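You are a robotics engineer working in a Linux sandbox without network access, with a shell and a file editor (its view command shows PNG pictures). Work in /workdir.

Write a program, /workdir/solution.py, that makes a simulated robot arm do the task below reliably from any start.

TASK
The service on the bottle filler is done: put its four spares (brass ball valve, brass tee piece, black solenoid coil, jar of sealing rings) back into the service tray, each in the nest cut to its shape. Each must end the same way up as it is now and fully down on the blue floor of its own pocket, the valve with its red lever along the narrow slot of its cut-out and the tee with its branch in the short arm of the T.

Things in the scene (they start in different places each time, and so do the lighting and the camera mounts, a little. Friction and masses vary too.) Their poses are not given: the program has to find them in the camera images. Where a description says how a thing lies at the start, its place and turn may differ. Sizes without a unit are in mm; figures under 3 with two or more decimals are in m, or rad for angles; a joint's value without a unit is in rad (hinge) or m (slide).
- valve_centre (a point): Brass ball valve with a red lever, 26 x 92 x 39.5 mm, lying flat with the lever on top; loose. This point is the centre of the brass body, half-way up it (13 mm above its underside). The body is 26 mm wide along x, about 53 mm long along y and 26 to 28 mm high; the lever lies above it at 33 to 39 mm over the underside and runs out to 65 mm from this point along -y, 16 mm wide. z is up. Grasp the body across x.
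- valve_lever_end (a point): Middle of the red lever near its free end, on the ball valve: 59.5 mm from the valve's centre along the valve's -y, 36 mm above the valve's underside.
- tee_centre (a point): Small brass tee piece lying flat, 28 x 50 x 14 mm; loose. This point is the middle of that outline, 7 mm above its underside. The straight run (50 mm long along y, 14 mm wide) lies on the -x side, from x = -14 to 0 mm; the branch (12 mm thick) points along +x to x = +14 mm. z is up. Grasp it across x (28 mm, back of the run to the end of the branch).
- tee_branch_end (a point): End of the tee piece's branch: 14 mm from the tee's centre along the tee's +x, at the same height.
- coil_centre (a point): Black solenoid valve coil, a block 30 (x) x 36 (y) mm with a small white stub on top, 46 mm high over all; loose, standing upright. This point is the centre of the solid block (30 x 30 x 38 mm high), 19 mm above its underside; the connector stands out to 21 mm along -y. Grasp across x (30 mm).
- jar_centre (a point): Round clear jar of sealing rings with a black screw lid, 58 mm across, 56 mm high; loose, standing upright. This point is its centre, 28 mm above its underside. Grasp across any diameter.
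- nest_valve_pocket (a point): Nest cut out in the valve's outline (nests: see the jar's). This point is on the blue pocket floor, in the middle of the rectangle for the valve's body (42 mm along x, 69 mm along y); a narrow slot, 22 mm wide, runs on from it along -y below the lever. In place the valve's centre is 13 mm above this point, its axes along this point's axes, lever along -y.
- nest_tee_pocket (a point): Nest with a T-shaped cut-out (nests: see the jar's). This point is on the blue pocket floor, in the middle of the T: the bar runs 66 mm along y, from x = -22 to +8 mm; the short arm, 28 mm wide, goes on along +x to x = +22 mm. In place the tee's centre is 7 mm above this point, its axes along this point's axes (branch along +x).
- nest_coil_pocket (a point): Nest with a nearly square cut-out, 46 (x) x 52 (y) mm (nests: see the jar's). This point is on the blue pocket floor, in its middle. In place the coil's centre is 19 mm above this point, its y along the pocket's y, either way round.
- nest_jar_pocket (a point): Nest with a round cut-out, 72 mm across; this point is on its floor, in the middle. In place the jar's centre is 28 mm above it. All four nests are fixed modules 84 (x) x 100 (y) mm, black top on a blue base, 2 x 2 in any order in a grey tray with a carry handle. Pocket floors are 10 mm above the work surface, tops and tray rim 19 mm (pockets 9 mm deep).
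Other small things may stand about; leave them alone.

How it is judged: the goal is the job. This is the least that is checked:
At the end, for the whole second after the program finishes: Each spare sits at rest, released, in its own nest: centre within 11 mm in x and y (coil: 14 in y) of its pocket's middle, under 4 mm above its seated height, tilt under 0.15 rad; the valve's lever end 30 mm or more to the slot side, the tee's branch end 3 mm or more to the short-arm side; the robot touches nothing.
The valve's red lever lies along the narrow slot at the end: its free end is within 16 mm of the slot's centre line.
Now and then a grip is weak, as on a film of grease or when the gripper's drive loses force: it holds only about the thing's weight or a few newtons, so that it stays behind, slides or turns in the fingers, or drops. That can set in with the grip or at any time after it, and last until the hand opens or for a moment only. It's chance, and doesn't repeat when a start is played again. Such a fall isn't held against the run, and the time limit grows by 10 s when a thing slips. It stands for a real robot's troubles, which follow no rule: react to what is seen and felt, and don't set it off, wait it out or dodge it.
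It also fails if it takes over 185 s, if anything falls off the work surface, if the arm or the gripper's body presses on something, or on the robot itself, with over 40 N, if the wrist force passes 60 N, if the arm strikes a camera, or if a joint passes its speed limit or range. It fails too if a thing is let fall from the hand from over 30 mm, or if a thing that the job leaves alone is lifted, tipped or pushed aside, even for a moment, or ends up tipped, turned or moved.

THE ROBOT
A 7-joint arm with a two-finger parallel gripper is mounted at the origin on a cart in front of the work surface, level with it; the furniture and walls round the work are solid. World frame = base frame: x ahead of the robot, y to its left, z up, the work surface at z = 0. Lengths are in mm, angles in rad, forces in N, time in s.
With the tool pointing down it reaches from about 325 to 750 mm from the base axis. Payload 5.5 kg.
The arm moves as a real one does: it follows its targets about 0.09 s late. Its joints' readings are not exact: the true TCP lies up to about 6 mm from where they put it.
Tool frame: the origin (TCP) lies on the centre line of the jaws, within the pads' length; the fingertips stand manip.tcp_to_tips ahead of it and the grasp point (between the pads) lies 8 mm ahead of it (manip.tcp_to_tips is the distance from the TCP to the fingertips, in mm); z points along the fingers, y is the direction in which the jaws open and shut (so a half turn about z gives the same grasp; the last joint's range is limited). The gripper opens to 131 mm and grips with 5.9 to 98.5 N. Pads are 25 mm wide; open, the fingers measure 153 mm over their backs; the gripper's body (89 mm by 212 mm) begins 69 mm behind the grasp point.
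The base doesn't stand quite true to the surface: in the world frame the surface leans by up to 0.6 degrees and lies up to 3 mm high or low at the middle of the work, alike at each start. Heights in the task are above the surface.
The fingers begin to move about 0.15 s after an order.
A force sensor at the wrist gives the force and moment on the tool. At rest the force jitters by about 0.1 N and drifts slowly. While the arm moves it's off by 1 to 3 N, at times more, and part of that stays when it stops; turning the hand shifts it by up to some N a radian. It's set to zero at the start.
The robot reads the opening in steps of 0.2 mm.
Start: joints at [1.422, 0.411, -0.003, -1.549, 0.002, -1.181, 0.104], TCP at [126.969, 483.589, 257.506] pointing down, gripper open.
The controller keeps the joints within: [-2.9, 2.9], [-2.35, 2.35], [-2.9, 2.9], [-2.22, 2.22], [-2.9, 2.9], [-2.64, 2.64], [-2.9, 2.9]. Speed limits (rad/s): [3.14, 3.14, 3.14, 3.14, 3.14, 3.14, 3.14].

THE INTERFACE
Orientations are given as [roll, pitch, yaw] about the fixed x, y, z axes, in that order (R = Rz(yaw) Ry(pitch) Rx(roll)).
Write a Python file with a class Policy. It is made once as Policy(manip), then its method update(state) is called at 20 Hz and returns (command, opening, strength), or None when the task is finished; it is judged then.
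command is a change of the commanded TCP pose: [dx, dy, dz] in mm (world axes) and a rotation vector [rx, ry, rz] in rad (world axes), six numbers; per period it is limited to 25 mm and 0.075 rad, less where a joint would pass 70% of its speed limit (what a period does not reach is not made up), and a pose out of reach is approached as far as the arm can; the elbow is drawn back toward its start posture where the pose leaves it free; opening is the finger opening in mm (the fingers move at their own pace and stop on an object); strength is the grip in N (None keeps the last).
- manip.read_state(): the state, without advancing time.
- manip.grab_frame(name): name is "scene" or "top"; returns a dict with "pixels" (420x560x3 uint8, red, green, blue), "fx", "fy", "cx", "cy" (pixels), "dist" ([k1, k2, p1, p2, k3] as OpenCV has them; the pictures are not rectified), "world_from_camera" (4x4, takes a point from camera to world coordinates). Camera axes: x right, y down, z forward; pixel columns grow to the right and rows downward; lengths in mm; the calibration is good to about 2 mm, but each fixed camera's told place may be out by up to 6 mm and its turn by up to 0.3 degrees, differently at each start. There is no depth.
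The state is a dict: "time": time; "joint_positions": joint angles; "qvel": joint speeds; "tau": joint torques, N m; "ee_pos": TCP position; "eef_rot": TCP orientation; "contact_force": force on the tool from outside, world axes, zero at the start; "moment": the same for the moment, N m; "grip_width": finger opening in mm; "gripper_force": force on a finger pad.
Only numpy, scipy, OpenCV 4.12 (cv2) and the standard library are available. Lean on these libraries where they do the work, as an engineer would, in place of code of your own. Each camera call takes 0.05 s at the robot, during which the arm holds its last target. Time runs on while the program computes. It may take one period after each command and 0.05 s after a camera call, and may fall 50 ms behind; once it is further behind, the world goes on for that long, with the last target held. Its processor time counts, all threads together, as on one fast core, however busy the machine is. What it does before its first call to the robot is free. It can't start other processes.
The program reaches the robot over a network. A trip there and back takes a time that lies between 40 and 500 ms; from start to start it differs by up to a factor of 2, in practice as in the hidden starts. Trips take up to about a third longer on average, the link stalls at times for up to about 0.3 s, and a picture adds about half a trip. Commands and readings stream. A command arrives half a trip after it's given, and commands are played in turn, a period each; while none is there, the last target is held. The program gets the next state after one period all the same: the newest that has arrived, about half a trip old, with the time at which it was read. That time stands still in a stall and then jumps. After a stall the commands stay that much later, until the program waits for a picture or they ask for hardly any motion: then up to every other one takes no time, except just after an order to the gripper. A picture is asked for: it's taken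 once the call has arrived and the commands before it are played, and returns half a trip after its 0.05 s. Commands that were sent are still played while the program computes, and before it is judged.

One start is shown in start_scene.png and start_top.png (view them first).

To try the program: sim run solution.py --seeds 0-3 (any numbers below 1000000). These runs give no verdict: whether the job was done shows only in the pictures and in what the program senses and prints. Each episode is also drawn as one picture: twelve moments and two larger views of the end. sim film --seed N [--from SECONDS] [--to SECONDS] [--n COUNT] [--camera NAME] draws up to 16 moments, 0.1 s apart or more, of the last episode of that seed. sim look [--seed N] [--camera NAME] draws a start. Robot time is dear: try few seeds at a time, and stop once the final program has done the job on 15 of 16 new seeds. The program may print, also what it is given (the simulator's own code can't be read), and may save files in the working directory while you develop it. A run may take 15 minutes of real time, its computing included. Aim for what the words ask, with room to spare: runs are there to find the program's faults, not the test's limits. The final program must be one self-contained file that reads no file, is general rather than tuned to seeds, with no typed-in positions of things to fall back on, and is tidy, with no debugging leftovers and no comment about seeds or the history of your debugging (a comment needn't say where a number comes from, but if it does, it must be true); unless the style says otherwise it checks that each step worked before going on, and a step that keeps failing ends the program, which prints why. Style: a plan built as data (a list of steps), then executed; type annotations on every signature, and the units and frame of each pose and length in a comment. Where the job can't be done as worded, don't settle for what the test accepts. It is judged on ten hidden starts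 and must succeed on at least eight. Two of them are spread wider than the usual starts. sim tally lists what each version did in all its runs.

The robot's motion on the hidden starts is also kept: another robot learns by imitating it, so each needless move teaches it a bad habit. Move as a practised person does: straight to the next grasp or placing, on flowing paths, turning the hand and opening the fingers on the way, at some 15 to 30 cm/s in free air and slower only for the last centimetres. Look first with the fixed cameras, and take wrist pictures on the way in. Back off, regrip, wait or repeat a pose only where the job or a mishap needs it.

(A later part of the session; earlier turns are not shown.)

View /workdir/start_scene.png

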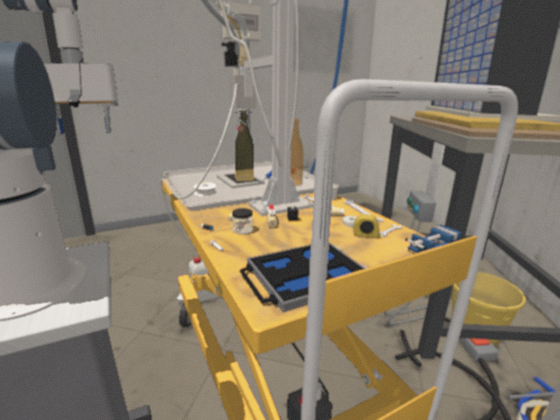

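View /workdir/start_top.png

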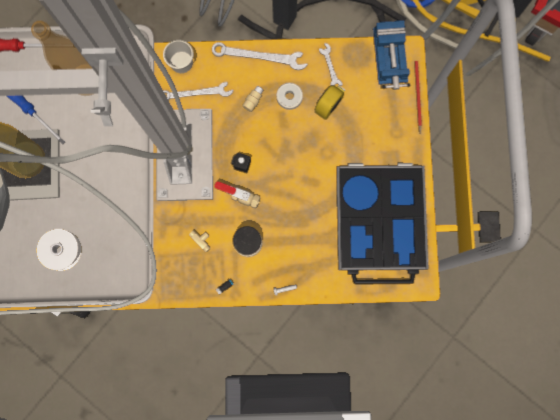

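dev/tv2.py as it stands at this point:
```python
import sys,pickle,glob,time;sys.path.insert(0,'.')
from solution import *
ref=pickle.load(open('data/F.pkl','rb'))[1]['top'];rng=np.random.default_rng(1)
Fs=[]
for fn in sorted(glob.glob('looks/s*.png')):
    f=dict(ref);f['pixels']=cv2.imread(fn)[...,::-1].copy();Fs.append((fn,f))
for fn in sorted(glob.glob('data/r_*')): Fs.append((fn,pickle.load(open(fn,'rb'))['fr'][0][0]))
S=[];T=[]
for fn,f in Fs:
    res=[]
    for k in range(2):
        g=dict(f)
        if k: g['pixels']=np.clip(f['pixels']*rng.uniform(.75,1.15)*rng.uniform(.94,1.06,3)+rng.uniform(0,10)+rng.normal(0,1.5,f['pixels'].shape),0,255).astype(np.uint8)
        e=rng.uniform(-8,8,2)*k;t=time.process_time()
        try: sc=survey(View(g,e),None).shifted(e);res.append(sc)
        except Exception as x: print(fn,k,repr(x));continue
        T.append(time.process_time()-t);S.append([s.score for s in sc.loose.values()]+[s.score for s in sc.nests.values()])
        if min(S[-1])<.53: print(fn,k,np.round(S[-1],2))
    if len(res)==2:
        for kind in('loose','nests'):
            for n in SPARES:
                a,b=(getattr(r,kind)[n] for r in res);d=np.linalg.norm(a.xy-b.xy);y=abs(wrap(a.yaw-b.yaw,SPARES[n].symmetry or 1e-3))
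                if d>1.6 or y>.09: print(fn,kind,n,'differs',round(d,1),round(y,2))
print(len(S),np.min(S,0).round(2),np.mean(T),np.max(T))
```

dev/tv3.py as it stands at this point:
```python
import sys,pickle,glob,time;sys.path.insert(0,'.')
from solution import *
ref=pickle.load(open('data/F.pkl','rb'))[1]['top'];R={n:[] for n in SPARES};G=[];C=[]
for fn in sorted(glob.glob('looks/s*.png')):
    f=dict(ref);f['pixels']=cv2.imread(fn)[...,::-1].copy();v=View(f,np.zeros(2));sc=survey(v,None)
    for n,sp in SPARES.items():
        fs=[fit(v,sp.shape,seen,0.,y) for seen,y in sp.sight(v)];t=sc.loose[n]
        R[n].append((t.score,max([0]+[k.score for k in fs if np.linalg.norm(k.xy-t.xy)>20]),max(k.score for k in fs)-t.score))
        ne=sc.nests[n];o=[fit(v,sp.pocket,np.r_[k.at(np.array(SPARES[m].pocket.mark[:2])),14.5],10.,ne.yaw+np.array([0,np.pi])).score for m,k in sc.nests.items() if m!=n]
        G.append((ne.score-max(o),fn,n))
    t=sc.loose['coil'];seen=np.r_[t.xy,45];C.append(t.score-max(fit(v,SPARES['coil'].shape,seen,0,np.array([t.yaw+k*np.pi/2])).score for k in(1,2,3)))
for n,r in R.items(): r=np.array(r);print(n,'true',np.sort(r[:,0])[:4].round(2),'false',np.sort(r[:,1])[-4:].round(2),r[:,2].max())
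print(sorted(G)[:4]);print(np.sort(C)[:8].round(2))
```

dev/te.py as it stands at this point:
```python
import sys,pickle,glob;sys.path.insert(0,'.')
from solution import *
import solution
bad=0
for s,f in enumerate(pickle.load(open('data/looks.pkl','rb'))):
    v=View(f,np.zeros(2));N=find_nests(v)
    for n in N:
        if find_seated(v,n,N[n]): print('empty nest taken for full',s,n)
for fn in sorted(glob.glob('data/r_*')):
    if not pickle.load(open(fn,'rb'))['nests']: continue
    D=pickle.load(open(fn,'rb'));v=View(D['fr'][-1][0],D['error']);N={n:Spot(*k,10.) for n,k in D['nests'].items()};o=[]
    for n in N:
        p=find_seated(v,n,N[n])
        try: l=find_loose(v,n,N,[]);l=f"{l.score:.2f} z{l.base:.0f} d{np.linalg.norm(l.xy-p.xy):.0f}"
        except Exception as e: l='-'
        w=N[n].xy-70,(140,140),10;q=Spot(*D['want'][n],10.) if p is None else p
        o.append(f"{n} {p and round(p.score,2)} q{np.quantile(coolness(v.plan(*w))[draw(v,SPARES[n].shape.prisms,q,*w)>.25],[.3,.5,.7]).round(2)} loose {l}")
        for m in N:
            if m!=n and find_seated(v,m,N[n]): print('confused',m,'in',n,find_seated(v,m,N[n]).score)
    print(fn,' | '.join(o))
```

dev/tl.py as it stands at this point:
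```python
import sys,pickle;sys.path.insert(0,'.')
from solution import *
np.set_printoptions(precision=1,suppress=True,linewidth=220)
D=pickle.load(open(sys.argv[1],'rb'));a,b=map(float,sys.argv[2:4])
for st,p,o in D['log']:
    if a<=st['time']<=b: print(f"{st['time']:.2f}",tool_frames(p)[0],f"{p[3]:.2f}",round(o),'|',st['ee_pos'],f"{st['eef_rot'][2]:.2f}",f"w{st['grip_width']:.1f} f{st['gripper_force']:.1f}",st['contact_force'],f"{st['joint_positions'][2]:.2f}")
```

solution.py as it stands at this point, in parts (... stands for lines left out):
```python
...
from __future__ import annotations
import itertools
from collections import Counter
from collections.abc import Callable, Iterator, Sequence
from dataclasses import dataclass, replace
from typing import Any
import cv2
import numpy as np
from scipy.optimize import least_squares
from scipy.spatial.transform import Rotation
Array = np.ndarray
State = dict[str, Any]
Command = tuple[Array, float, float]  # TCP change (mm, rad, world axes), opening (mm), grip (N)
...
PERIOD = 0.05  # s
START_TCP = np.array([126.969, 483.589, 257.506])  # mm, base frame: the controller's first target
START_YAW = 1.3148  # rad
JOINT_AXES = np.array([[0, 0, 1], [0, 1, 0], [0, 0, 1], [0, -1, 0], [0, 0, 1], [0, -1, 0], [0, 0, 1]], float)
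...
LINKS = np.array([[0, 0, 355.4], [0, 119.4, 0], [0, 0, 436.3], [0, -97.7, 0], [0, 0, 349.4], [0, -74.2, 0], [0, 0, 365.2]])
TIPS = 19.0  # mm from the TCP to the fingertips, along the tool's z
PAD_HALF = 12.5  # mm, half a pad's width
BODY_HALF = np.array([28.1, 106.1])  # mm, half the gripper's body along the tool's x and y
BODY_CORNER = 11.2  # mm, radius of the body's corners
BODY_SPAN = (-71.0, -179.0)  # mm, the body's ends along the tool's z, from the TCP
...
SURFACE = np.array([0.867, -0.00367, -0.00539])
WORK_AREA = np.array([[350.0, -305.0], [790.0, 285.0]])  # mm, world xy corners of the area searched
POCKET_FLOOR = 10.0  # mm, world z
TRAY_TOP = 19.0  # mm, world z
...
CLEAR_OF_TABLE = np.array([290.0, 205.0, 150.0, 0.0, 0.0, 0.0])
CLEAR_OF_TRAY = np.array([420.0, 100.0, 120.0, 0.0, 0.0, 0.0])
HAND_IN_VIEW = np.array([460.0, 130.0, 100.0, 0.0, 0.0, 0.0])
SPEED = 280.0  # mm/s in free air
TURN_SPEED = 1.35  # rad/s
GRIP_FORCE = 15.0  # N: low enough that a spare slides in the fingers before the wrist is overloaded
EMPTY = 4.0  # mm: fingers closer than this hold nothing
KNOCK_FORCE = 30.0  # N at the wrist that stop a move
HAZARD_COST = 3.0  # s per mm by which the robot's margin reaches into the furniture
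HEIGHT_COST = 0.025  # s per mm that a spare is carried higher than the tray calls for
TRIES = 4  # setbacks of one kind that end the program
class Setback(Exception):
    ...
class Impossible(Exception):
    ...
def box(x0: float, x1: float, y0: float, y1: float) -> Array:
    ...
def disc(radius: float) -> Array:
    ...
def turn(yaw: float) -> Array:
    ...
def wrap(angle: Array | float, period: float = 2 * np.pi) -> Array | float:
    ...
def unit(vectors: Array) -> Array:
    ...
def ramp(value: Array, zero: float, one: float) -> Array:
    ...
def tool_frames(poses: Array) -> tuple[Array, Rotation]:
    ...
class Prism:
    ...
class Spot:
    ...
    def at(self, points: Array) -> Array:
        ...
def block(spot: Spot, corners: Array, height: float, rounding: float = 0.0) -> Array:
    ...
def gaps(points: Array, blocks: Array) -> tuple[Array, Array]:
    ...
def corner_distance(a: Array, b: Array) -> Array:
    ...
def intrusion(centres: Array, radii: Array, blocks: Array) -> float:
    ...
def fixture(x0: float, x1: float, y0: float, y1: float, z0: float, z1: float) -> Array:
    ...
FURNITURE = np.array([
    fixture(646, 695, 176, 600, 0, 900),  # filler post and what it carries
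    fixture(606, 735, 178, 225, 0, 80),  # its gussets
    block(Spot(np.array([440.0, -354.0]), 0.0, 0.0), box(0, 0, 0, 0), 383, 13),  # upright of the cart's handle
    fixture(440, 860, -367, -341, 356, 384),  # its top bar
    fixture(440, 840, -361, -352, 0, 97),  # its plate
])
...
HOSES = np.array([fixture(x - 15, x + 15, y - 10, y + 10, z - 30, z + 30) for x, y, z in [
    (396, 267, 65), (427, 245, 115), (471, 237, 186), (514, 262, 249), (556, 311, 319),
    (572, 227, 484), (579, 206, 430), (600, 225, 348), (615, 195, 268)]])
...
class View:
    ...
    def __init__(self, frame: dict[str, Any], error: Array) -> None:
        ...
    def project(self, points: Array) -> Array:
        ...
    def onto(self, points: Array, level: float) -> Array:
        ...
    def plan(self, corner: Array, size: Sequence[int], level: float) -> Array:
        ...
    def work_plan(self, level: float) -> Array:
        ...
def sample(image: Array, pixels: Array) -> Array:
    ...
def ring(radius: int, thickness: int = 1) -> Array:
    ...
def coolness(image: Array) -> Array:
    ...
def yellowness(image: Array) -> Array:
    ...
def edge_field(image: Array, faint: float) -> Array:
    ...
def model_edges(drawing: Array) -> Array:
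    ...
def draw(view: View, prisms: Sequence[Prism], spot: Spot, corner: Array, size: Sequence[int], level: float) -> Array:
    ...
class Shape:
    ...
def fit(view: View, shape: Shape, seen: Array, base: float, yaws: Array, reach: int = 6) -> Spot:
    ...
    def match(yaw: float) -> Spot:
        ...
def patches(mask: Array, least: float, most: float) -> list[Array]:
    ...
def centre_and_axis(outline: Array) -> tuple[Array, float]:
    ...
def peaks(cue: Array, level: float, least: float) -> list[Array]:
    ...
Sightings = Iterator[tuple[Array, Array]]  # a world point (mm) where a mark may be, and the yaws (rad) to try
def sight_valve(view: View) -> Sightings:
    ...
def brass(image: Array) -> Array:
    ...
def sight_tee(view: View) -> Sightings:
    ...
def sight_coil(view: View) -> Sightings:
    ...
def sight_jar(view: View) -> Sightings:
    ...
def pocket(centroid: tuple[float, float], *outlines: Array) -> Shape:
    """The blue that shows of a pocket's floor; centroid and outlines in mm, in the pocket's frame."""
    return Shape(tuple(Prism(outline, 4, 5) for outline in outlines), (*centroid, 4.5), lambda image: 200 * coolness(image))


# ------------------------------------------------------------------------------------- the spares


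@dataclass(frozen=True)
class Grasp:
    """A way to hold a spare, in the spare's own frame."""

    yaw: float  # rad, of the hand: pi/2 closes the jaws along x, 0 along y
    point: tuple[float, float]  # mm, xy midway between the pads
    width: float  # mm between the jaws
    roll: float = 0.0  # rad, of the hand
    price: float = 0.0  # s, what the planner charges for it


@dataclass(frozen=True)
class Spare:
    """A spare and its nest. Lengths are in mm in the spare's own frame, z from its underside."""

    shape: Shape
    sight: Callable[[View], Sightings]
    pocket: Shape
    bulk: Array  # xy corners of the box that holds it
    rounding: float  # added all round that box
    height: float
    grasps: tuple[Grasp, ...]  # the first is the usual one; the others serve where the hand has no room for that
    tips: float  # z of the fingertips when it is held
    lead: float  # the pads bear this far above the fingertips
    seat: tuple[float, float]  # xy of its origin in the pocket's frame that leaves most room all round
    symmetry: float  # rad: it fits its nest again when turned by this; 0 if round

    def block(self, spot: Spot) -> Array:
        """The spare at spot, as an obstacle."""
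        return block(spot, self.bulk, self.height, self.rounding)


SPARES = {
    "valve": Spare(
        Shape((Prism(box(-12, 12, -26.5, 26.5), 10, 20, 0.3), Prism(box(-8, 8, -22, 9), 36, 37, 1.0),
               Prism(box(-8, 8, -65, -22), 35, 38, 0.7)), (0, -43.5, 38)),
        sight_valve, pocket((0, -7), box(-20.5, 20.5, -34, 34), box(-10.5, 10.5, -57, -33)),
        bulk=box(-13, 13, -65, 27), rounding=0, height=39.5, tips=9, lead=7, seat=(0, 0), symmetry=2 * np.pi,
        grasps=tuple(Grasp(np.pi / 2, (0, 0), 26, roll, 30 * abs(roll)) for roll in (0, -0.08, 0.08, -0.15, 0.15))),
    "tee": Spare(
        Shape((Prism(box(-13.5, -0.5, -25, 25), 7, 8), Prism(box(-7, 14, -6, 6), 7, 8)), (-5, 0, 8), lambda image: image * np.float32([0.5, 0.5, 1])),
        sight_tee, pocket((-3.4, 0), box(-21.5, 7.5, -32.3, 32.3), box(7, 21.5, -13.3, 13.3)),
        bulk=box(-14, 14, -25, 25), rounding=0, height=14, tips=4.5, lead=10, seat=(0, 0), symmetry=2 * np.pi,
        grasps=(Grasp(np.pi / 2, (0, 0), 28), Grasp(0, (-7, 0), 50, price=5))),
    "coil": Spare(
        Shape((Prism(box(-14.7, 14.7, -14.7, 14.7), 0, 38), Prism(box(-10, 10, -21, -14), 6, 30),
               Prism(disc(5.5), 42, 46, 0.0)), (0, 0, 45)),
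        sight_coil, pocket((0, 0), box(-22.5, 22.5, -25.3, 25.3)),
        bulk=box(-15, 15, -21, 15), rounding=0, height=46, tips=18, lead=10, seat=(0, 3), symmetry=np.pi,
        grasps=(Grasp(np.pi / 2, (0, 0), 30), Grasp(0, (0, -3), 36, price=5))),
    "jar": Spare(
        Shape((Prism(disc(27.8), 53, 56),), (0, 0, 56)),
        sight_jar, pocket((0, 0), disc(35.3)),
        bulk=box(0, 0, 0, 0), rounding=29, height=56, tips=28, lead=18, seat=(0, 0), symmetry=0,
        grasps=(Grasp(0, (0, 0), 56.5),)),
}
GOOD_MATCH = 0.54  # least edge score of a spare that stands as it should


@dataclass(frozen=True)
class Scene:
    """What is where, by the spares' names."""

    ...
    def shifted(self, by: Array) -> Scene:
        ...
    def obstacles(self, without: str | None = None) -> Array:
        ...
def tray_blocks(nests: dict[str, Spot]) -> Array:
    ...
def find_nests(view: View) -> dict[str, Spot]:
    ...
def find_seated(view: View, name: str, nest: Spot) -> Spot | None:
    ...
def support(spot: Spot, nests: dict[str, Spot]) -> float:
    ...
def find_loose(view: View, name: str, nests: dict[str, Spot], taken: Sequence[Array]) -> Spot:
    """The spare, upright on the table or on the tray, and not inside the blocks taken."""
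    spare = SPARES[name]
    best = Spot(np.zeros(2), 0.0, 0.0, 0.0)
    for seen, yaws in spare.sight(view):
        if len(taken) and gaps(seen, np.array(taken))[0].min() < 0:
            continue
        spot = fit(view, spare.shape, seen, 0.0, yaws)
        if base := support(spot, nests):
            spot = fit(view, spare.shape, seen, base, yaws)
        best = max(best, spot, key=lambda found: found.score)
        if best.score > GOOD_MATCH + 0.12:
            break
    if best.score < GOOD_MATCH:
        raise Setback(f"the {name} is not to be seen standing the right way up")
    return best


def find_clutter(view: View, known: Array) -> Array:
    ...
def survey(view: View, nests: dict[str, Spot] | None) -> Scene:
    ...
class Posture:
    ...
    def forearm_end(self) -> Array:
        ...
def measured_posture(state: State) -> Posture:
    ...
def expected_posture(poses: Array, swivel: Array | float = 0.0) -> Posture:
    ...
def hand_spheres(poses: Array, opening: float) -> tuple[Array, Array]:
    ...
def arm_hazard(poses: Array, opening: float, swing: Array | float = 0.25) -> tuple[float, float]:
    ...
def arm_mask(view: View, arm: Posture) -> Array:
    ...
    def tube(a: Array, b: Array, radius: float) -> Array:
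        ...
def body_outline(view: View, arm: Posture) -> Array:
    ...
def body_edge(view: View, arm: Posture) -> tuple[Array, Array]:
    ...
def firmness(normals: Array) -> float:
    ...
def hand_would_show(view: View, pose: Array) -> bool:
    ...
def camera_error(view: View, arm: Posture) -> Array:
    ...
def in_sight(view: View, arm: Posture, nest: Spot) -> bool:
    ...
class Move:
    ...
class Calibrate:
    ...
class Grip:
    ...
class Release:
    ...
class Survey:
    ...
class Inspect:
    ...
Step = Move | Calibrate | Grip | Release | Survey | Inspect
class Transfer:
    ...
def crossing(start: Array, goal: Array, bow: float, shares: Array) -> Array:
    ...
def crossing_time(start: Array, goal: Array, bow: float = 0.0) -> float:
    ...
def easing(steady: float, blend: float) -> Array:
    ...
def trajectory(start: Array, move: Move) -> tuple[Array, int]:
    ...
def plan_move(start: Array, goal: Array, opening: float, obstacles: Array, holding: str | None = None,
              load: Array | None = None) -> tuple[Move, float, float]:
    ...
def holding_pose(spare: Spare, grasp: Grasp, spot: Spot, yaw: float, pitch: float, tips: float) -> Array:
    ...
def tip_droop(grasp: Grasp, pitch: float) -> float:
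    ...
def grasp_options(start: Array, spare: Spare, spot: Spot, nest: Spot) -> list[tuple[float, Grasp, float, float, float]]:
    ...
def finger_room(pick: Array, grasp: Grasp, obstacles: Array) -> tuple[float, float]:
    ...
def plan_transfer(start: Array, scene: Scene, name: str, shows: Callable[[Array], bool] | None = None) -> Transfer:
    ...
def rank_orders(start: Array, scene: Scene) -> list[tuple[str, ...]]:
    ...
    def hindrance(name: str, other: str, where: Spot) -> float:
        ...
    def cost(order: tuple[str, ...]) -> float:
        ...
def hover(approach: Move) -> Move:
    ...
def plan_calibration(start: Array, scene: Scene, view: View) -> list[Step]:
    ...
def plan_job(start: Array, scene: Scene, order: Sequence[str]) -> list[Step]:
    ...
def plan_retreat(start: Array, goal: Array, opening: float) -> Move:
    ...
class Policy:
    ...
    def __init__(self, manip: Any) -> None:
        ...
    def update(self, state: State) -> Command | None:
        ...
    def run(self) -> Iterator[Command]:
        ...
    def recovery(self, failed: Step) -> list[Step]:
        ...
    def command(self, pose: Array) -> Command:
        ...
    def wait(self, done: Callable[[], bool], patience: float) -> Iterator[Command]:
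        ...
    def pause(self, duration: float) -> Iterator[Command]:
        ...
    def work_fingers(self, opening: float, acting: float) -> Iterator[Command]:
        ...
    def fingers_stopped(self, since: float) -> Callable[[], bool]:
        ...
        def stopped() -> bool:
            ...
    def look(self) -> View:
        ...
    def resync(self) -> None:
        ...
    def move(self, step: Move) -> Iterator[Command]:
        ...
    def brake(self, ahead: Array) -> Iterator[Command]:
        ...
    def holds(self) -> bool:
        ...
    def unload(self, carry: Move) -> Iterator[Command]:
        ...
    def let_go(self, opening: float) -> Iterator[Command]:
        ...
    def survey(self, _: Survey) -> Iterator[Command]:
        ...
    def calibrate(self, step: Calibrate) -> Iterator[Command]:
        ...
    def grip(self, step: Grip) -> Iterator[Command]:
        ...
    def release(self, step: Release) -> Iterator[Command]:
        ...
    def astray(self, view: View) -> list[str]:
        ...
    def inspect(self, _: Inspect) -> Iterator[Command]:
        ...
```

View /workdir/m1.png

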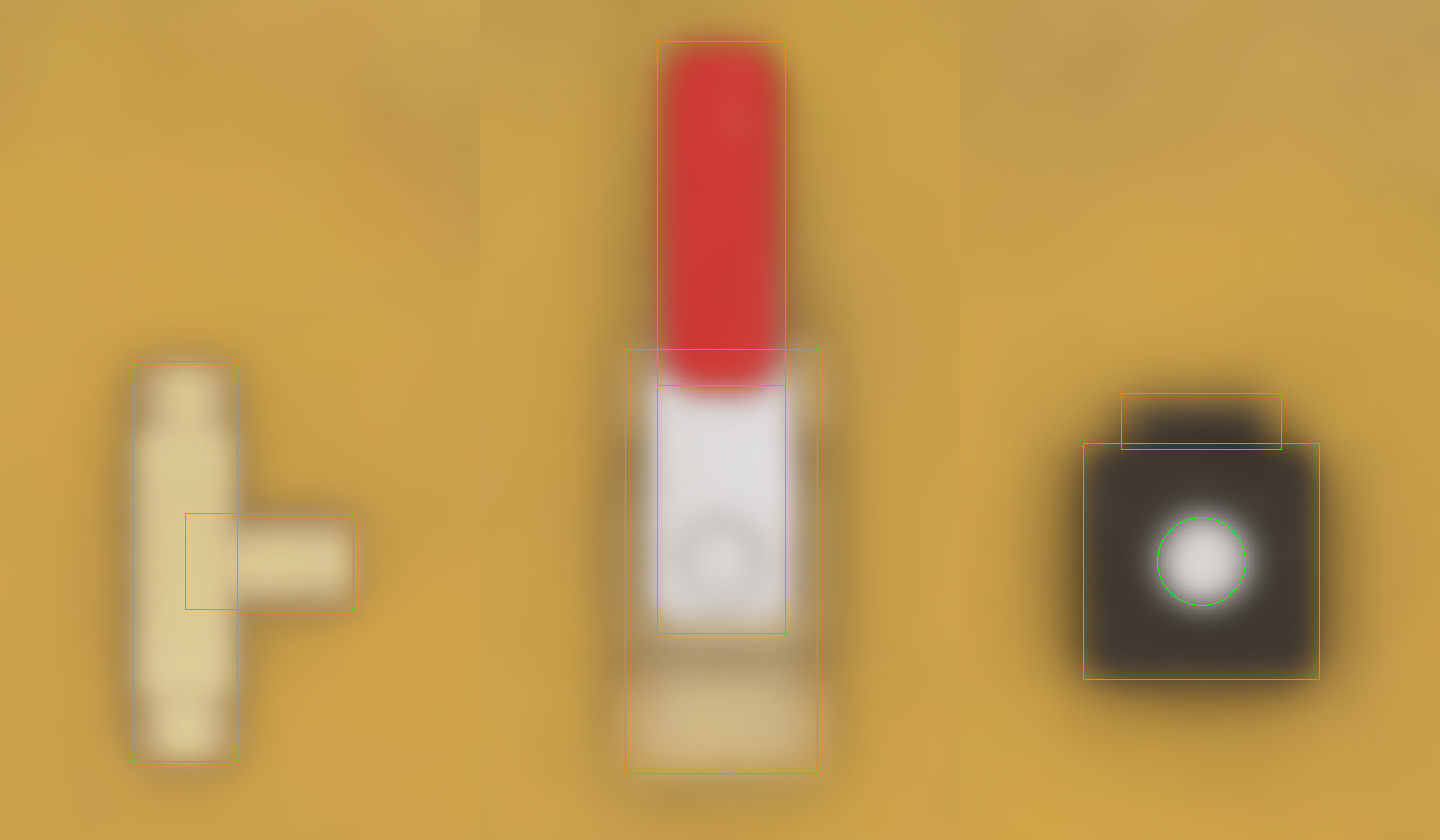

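```bash
cd /workdir; python3 - <<'E'
s=open('solution.py').read()
a="Shape((Prism(box(-13.5, -0.5, -25, 25), 7, 8), Prism(box(-7, 14, -6, 6), 7, 8)), (-5, 0, 8), lambda"
assert a in s
s=s.replace(a,"Shape((Prism(box(-13, -1, -17, 17), 7, 8), Prism(box(-11.7, -2.3, -24.3, 24.3), 7, 8),\n               Prism(box(-7, 13.3, -4.7, 4.7), 7, 8)), (-5, 0, 8), lambda")
open('solution.py','w').write(s)
E
python3 dev/tv2.py & python3 dev/tv3.py & python3 dev/te.py | grep -v confused| sed 's/q\[[^]]*\]//g' | cut -d'|' -f2 | tail -14; wait
```

```text
 tee 0.95  loose 0.95 z12 d1 
 tee 0.92  loose 0.92 z12 d1 
 tee 0.94  loose 0.94 z12 d0 
 tee 0.88  loose 0.89 z12 d0 
 tee 0.85  loose 0.85 z12 d0 
 tee 0.95  loose 0.96 z12 d1 
 tee 0.91  loose 0.92 z12 d1 
 tee 1.0  loose 1.01 z14 d1 
 tee 0.89  loose 0.90 z12 d0 
 tee 0.94  loose 0.95 z12 d0 
 tee 1.01  loose 1.02 z14 d1 
 tee 0.91  loose 0.91 z12 d1 
 tee 0.95  loose 0.95 z12 d0 
 tee 0.95  loose 0.96 z12 d0 
looks/s244.png loose valve differs 2.3 0.03
looks/s47.png 0 [0.9  0.99 0.9  0.96 0.65 0.63 0.59 0.51]
looks/s47.png 1 [0.9  0.97 0.9  0.97 0.64 0.61 0.56 0.49]
286 [0.63 0.82 0.68 0.7  0.64 0.61 0.56 0.49] 0.4737496100419579 0.6535142219999983
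valve true [0.63 0.7  0.71 0.73] false [0. 0. 0. 0.] 0.01915794610977173
tee true [0.82 0.84 0.86 0.86] false [0.5  0.52 0.54 0.56] 0.0
coil true [0.69 0.7  0.7  0.71] false [0.25 0.25 0.27 0.27] 0.0
jar true [0.72 0.75 0.77 0.77] false [0.49 0.5  0.5  0.5 ] 0.0
[(0.08040499687194824, 'looks/s47.png', 'coil'), (0.1583792269229889, 'looks/s264.png', 'coil'), (0.16308584809303284, 'looks/s238.png', 'coil'), (0.16804295778274536, 'looks/s251.png', 'coil')]
[0.07 0.08 0.09 0.09 0.1  0.1  0.1  0.11]
```

```bash
cd /workdir; python3 - <<'E'
s=open('solution.py').read()
def rep(a,b,n=1):
    global s
    assert s.count(a)==n,(a,s.count(a)); s=s.replace(a,b)
i=s.index("GOOD_MATCH = ");s=s[:i]+s[s.index("\n",i)+1:]
rep("GOOD_MATCH","spare.match",2)
rep("    pocket: Shape\n","    match: float  # least edge score at which it counts as found\n    pocket: Shape\n")
rep("sight_valve, pocket","sight_valve, 0.5, pocket");rep("sight_tee, pocket","sight_tee, 0.62, pocket");rep("sight_coil, pocket","sight_coil, 0.45, pocket");rep("sight_jar, pocket","sight_jar, 0.54, pocket")
open('solution.py','w').write(s)
E
cat > dev/fault.py <<'E'
_Logged=Policy
class Policy(_Logged):
    """Drops spares on purpose, once each, to exercise the recovery."""
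    def __init__(s,m):
        super().__init__(m); s.done=set(); s.k=0; s.open=0
    def move(s,step):
        n=len(trajectory(s.pose,step)[0]); at=None
        if step.holding in FAULTS and step.holding not in s.done:
            s.done.add(step.holding); at=int(FAULTS[step.holding]*n)
        for i,c in enumerate(super().move(step)):
            if at is not None and at<=i<at+3:
                if i==at: print(f"{s.state['time']:.1f} INJECT drop of {step.holding} at {s.pose.round(1)}")
                c=(c[0],step.opening+12,c[2])
            yield c
E
cat > dev/gof.sh <<'E'
cd /workdir; (cat solution.py dev/tail.py; echo "FAULTS=$2"; cat dev/fault.py) > dev/faulty.py; sim run dev/faulty.py --seeds $1 | cut -c1-150
E
bash dev/gof.sh 103,106 "{'tee':.62,'coil':.3,'valve':.35,'jar':.62}"
```

```text
seed 103: ran (49.38 s, 2.17 s of it while the program computed)
  peaks (forces smoothed over 0.04 s; joint_speed as a share of its limit): {'wrist_N': 29.74, 'joint_speed': 0.61}
  printed:
    4.5 camera error [ 2.7 13.5]
    6.1 grip tee w=27.8 f=15.0 pose=[445.88  55.18   8.1   -0.35   0.     0.  ] miss=[-1.  -0.4 -5. ] F=[ 0.5 -0.7 -0.9] q7=0.39 unchecked=set()
    7.7 INJECT drop of tee at [ 575.5 -188.4   66.     0.1    0.     0. ]
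    8.7 s: the tee slipped from the fingers
    15.4 grip valve w=25.6 f=15.0 pose=[480.37 -47.56  12.6    1.45   0.     0.  ] miss=[ 0.2  0.1 -3.2] F=[-0.2 -0.1 -0.8] q7=-1.35 unchecked=set()
    16.1 INJECT drop of valve at [ 488.7 -101.7   50.     1.1    0.     0. ]
    16.3 s: the valve slipped from the fingers
    22.4 grip valve w=25.6 f=15.0 pose=[479.45 -47.56  12.6    1.38   0.     0.  ] miss=[-1.3  0.1 -3.4] F=[-0.9 -0.3 -1.8] q7=-1.35 unchecked=set()
    23.3 s: the valve slipped from the fingers
    29.2 grip valve w=25.6 f=15.0 pose=[479.08 -47.39  12.6    1.32   0.     0.  ] miss=[-0.9  0.1 -3.3] F=[ 0.8 -0.1 -1.2] q7=-1.29 unchecked=set()
    31.9 release valve miss=[-1.1  0.2 -5.4] Fmax=[-0.3 -0.2 -3.3] q7=-0.59
    35.0 grip jar w=56.4 f=15.0 pose=[591.09 -18.7   31.6    0.14   0.     0.  ] miss=[ 0.  -0.  -0.9] F=[-0.4 -0.4 -0.8] q7=-0.08 unchecked=set()
    36.0 INJECT drop of jar at [ 586.7 -137.3   64.9    0.1    0.     0. ]
    37.2 release jar miss=[ 3.9  0.4 -0.7] Fmax=[-3.5  2.3 29. ] q7=-0.27
    40.6 grip coil w=29.9 f=15.0 pose=[500.67 121.33  21.6    1.42   0.     0.  ] miss=[-0.6 -0.  -1.5] F=[ 0.1 -0.1 -1.6] q7=-0.96 unchecked=set()
    41.2 INJECT drop of coil at [498.9  72.6  59.    1.2   0.    0. ]
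    42.2 s: the coil slipped from the fingers
    45.1 s: the coil is not to be seen standing the right way up
    45.9 s: the coil is not to be seen standing the right way up
    46.6 s: the coil is not to be seen standing the right way up
    47.4 s: the coil is not to be seen standing the right way up
    Stopped: the coil is not to be seen standing the right way up, 4 times over
    /workdir/data/r_922630696.pkl
    maxF 29.3 at 36.9; nearest furniture (np.float64(12.9), 4, 31.9); q3 -0.38; max|q| [1.42 0.91 0.38 2.09 0.3  1.18 1.38]
        valve (array([-1.9, -0.2]), 0.02, 0.97)
        jar (array([-1.7,  1.3]), -1.43, 0.67)
seed 106: ran (45.05 s, 2.1 s of it while the program computed)
  peaks (forces smoothed over 0.04 s; joint_speed as a share of its limit): {'wrist_N': 35.08, 'joint_speed': 0.47}
  printed:
    4.5 camera error [ 0.4 -1. ]
    5.9 grip valve w=25.8 f=8.3 pose=[450.86  20.02  12.6   -1.3    0.     0.  ] miss=[-0.9 -0.3 -5.3] F=[ 5.  -1.8 -1.2] q7=1.20 unchecked=set()
    6.6 INJECT drop of valve at [472.5 -50.3  50.   -0.9   0.    0. ]
    7.4 s: the valve slipped from the fingers
    14.1 grip tee w=27.8 f=8.3 pose=[651.28  83.75   9.87  -1.37   0.24   0.  ] miss=[-1.5 -0.  -6.7] F=[ 1.6 -2.   0.3] q7=1.37 unchecked=set()
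    15.4 INJECT drop of tee at [ 621.2 -150.1   47.2   -0.3    0.2    0. ]
    16.3 s: the tee slipped from the fingers
    22.9 grip valve w=25.6 f=15.0 pose=[484.48 -65.26  12.6   -0.16   0.     0.  ] miss=[ 0.7  0.3 -3.5] F=[ 0.9 -1.3  1.5] q7=0.09 unchecked=set()
    25.1 release valve miss=[ 1.3 -0.1 -3.1] Fmax=[ 0.7 -0.3 -2.7] q7=-0.25
    27.5 grip tee w=27.8 f=11.7 pose=[ 630.24 -185.53   24.85   -0.31    0.      0.  ] miss=[-0.3  0.2 -2.4] F=[ 1.4 -1.   0.2] q7=0.17 unchecked={'va
    29.4 release tee miss=[ 0.5  0.6 -3.4] Fmax=[ 1.3 -1.5  0.6] q7=-0.15
    32.4 grip jar w=56.4 f=15.0 pose=[542.01  -7.67  31.6   -0.01   0.     0.  ] miss=[-2.4 -0.1 -3.1] F=[ 1.2 -0.8 -0.1] q7=0.12 unchecked=set()
    33.3 INJECT drop of jar at [ 518.2 -126.6   64.9   -0.     0.     0. ]
    34.5 release jar miss=[ 1.3 -0.5 -2.1] Fmax=[-1.8  6.8 34.8] q7=-0.14
    37.5 grip coil w=29.9 f=15.0 pose=[505.67 116.67  21.6    1.22   0.     0.  ] miss=[-0.5  0.1 -1.5] F=[-0.2 -0.1 -1.5] q7=-0.76 unchecked=set()
    38.1 INJECT drop of coil at [525.1  72.5  59.    1.    0.    0. ]
    39.0 s: the coil slipped from the fingers
    41.7 s: the coil is not to be seen standing the right way up
    42.2 s: the coil is not to be seen standing the right way up
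    42.7 s: the coil is not to be seen standing the right way up
    43.2 s: the coil is not to be seen standing the right way up
    Stopped: the coil is not to be seen standing the right way up, 4 times over
    /workdir/data/r_922628041.pkl
    maxF 35.5 at 34.1; nearest furniture (np.float64(19.0), 0, 12.8); q3 -0.45; max|q| [1.42 1.08 0.45 2.13 0.39 1.55 1.4 ]
        valve (array([-1.,  1.]), 0.0, 1.01)
        tee (array([3.2, 0.8]), -0.18, 0.98)
        jar (array([-6. ,  0.7]), -1.59, 0.81)
seed 103 drawn, picture: /workdir/pics/film_24_103.png
seed 106 drawn, picture: /workdir/pics/film_24_106.png
2 run
```

View /workdir/pics/film_24_103.png

```bash
cd /workdir; cat > dev/show.py <<'E'
import sys,pickle;sys.path.insert(0,'.')
from solution import *
rows=[]
for fn in sys.argv[1:]:
    D=pickle.load(open(fn,'rb'));T=[]
    for f,st in [x for x in D['fr'] if x[1]['ee_pos'][0]<430 and x[1]['ee_pos'][2]>100][1:6]:
        im=View(f,D['error']).plan(np.array([400,-290]),(330,470),15).astype(np.uint8)[...,::-1].copy();cv2.putText(im,f"{st['time']:.1f}",(5,20),0,.6,(0,0,255));T.append(im)
    rows.append(np.hstack(T+[T[0]*0]*(5-len(T))))
cv2.imwrite('m1.png',np.vstack(rows))
E
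python3 dev/show.py data/r_922630696.pkl data/r_922628041.pkl; python3 dev/tl.py data/r_922630696.pkl 15.5 16.5;  python3 dev/tl.py data/r_922630696.pkl 22.4 23.4
```

View /workdir/m1.png

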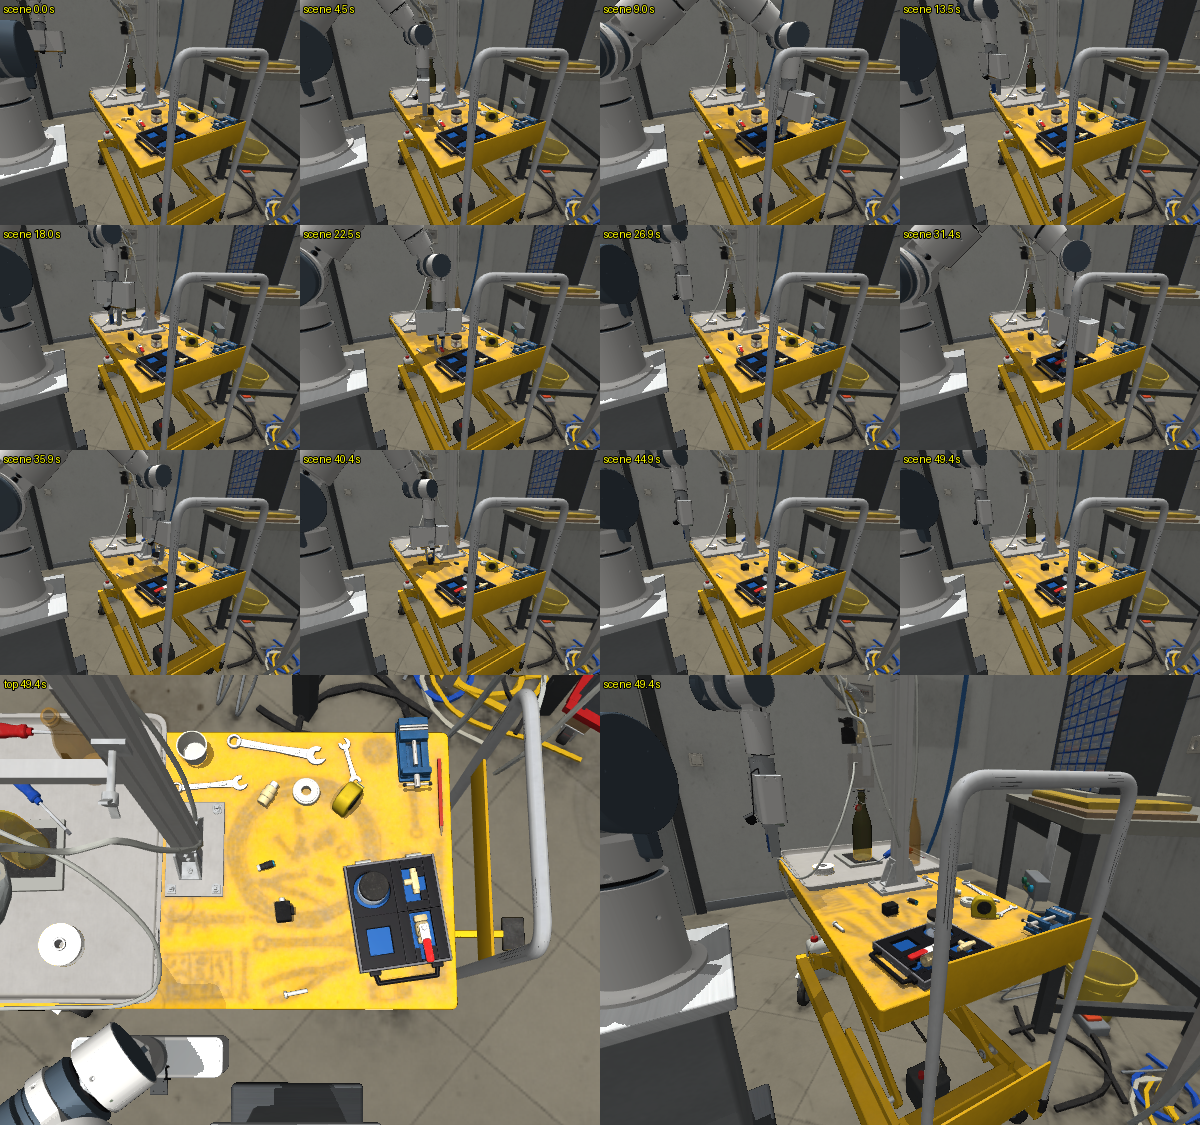

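```text
15.54 [480.4 -47.6  42.2] 1.45 0 | [480.4 -47.3  28.9] 1.45 w25.6 f15.0 [-0.3  0.6 -2.1] 0.08
15.59 [480.4 -47.9  49.7] 1.45 0 | [479.8 -47.4  29.2] 1.45 w25.4 f14.9 [-1.2  0.4 -0.7] 0.08
15.64 [480.5 -48.6  57.2] 1.44 0 | [480.  -47.5  29.8] 1.45 w25.4 f15.0 [-0.8  0.2  0. ] 0.08
15.70 [480.8 -50.1  63. ] 1.43 0 | [480.3 -47.5  30.2] 1.45 w25.4 f15.0 [0.  0.4 0.1] 0.07
15.73 [481.1 -52.5  66.5] 1.42 0 | [480.3 -47.6  30.4] 1.45 w25.4 f15.0 [-0.1 -0.2 -0.1] 0.07
15.78 [481.7 -56.1  68.1] 1.39 0 | [480.5 -47.6  30.8] 1.45 w25.2 f15.0 [-0.1 -0.1 -0.3] 0.07
15.84 [482.5 -61.   68.4] 1.36 0 | [480.7 -47.6  31.2] 1.45 w25.2 f15.0 [-0.1  0.1 -0.2] 0.07
15.89 [483.4 -67.3  68.5] 1.32 0 | [480.8 -47.6  31.5] 1.45 w25.2 f15.0 [-0.3  0.  -0.1] 0.06
15.93 [484.6 -74.7  68.5] 1.27 0 | [480.9 -47.6  31.8] 1.45 w25.2 f15.0 [-0.1  0.  -0.1] 0.06
15.98 [485.8 -83.   68.5] 1.21 0 | [480.7 -47.6  32.2] 1.45 w25.2 f15.0 [ 0.9 -0.5 -0.4] 0.06
16.03 [487.3 -92.1  68.6] 1.15 0 | [479.8 -47.5  32.8] 1.45 w25.2 f15.0 [ 1.8 -0.4 -0.7] 0.06
16.10 [ 488.7 -101.7   68.6] 1.09 0 | [477.2 -47.3  36.5] 1.45 w24.3 f14.9 [-0.6  0.4 -0.7] 0.06
16.14 [ 489.6 -107.6   68.6] 1.05 0 | [477.4 -47.7  42.4] 1.45 w15.6 f0.6 [-4.  -1.7  1.7] 0.06
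16.19 [ 490.1 -110.5   68.7] 1.03 0 | [478.7 -48.2  50.5] 1.44 w10.6 f14.9 [-0.6  0.2 -1.6] 0.05
16.24 [ 490.2 -111.5   68.7] 1.02 0 | [479.6 -49.   57.9] 1.44 w4.6 f0.0 [-0.6  0.6 -0. ] 0.05
16.29 [ 490.2 -111.5   69.1] 1.02 42 | [481.2 -50.6  64. ] 1.43 w1.5 f0.0 [0.4 0.2 1.3] 0.05
16.34 [ 490.2 -111.5   70.8] 1.02 42 | [482.4 -52.5  67.4] 1.41 w0.7 f0.0 [0.2 0.6 0.6] 0.04
16.40 [ 490.2 -111.5   74.7] 1.02 42 | [483.3 -56.2  69. ] 1.37 w0.4 f0.0 [ 0.2  1.8 -0.2] 0.03
16.45 [ 490.2 -111.5   81.4] 1.02 42 | [484.7 -62.1  70.9] 1.34 w0.4 f0.0 [-1.1  0.1  0.7] 0.02
16.49 [ 490.2 -111.4   90.3] 1.02 42 | [486.2 -68.1  71.7] 1.30 w0.4 f0.0 [0.7 0.4 1.1] 0.02
22.43 [479.5 -47.6  31.3] 1.38 0 | [478.1 -47.5  27.6] 1.38 w25.6 f15.0 [-0.9 -0.3 -1.8] 0.03
22.47 [479.5 -47.6  32.8] 1.38 0 | [478.3 -47.4  27.8] 1.38 w25.6 f15.0 [-0.2 -0.1 -2.3] 0.02
22.52 [479.5 -47.6  36.3] 1.38 0 | [477.9 -47.3  28.3] 1.38 w25.6 f15.0 [ 0.  -0.  -2.3] 0.02
22.57 [479.5 -47.6  42.2] 1.38 0 | [477.8 -47.4  28.7] 1.38 w25.4 f15.0 [-0.3  0.4  0.1] 0.02
22.63 [479.5 -47.9  49.7] 1.38 0 | [478.2 -47.5  29.2] 1.38 w25.4 f15.0 [-0.3  0.  -0.4] 0.02
22.68 [479.6 -48.7  57.2] 1.38 0 | [478.3 -47.6  29.4] 1.38 w25.4 f15.0 [-0.3  0.  -0.1] 0.02
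22.73 [479.9 -50.2  63. ] 1.37 0 | [478.5 -47.6  29.7] 1.38 w25.4 f15.0 [-0.6  0.4 -0.1] 0.02
22.78 [480.3 -52.8  66.5] 1.35 0 | [478.7 -47.6  29.9] 1.38 w25.4 f15.0 [-0.3  0.  -0.4] 0.01
22.82 [480.9 -56.6  68.1] 1.33 0 | [478.9 -47.6  30.1] 1.38 w25.4 f15.0 [-0.4  0.1 -0.2] 0.01
22.86 [481.7 -61.7  68.4] 1.29 0 | [479.  -47.6  30.3] 1.38 w25.4 f15.0 [-0.6  0.  -0.2] 0.01
22.93 [482.7 -68.3  68.5] 1.25 0 | [479.  -47.6  30.7] 1.38 w25.4 f15.0 [-0.2 -0.1  0.2] 0.01
22.98 [484.  -76.1  68.5] 1.20 0 | [478.8 -47.5  31. ] 1.38 w25.2 f15.0 [ 0.8 -0.2 -0.7] 0.01
23.03 [485.4 -84.9  68.5] 1.15 0 | [477.8 -47.4  33.1] 1.38 w25.0 f15.0 [ 0.3  1.  -1.8] 0.01
23.08 [486.9 -94.5  68.6] 1.09 0 | [477.3 -47.5  37.8] 1.38 w23.9 f15.0 [0.2 0.9 1.4] 0.01
23.12 [ 487.9 -100.5   68.6] 1.05 0 | [477.7 -47.8  42.7] 1.38 w14.8 f0.0 [-1.4  0.1 -0.1] 0.01
23.18 [ 488.4 -103.5   68.6] 1.03 0 | [478.7 -48.3  53.2] 1.38 w8.7 f0.0 [-0.6  0.9 -0.6] 0.00
23.23 [ 488.5 -104.6   68.6] 1.02 0 | [479.7 -49.1  59.5] 1.37 w3.7 f0.0 [-0.8  0.9  0.5] 0.00
23.27 [ 488.5 -104.6   69. ] 1.02 42 | [481.  -50.3  64.6] 1.36 w1.5 f0.0 [-0.3  0.3  0.8] -0.00
23.32 [ 488.5 -104.6   70.7] 1.02 42 | [482.2 -52.   68.2] 1.35 w0.4 f0.0 [-0.1  0.6  1. ] -0.01
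23.38 [ 488.5 -104.6   74.7] 1.02 42 | [483.1 -56.6  70.1] 1.31 w0.4 f0.0 [-0.1  0.6 -1.2] -0.01
```

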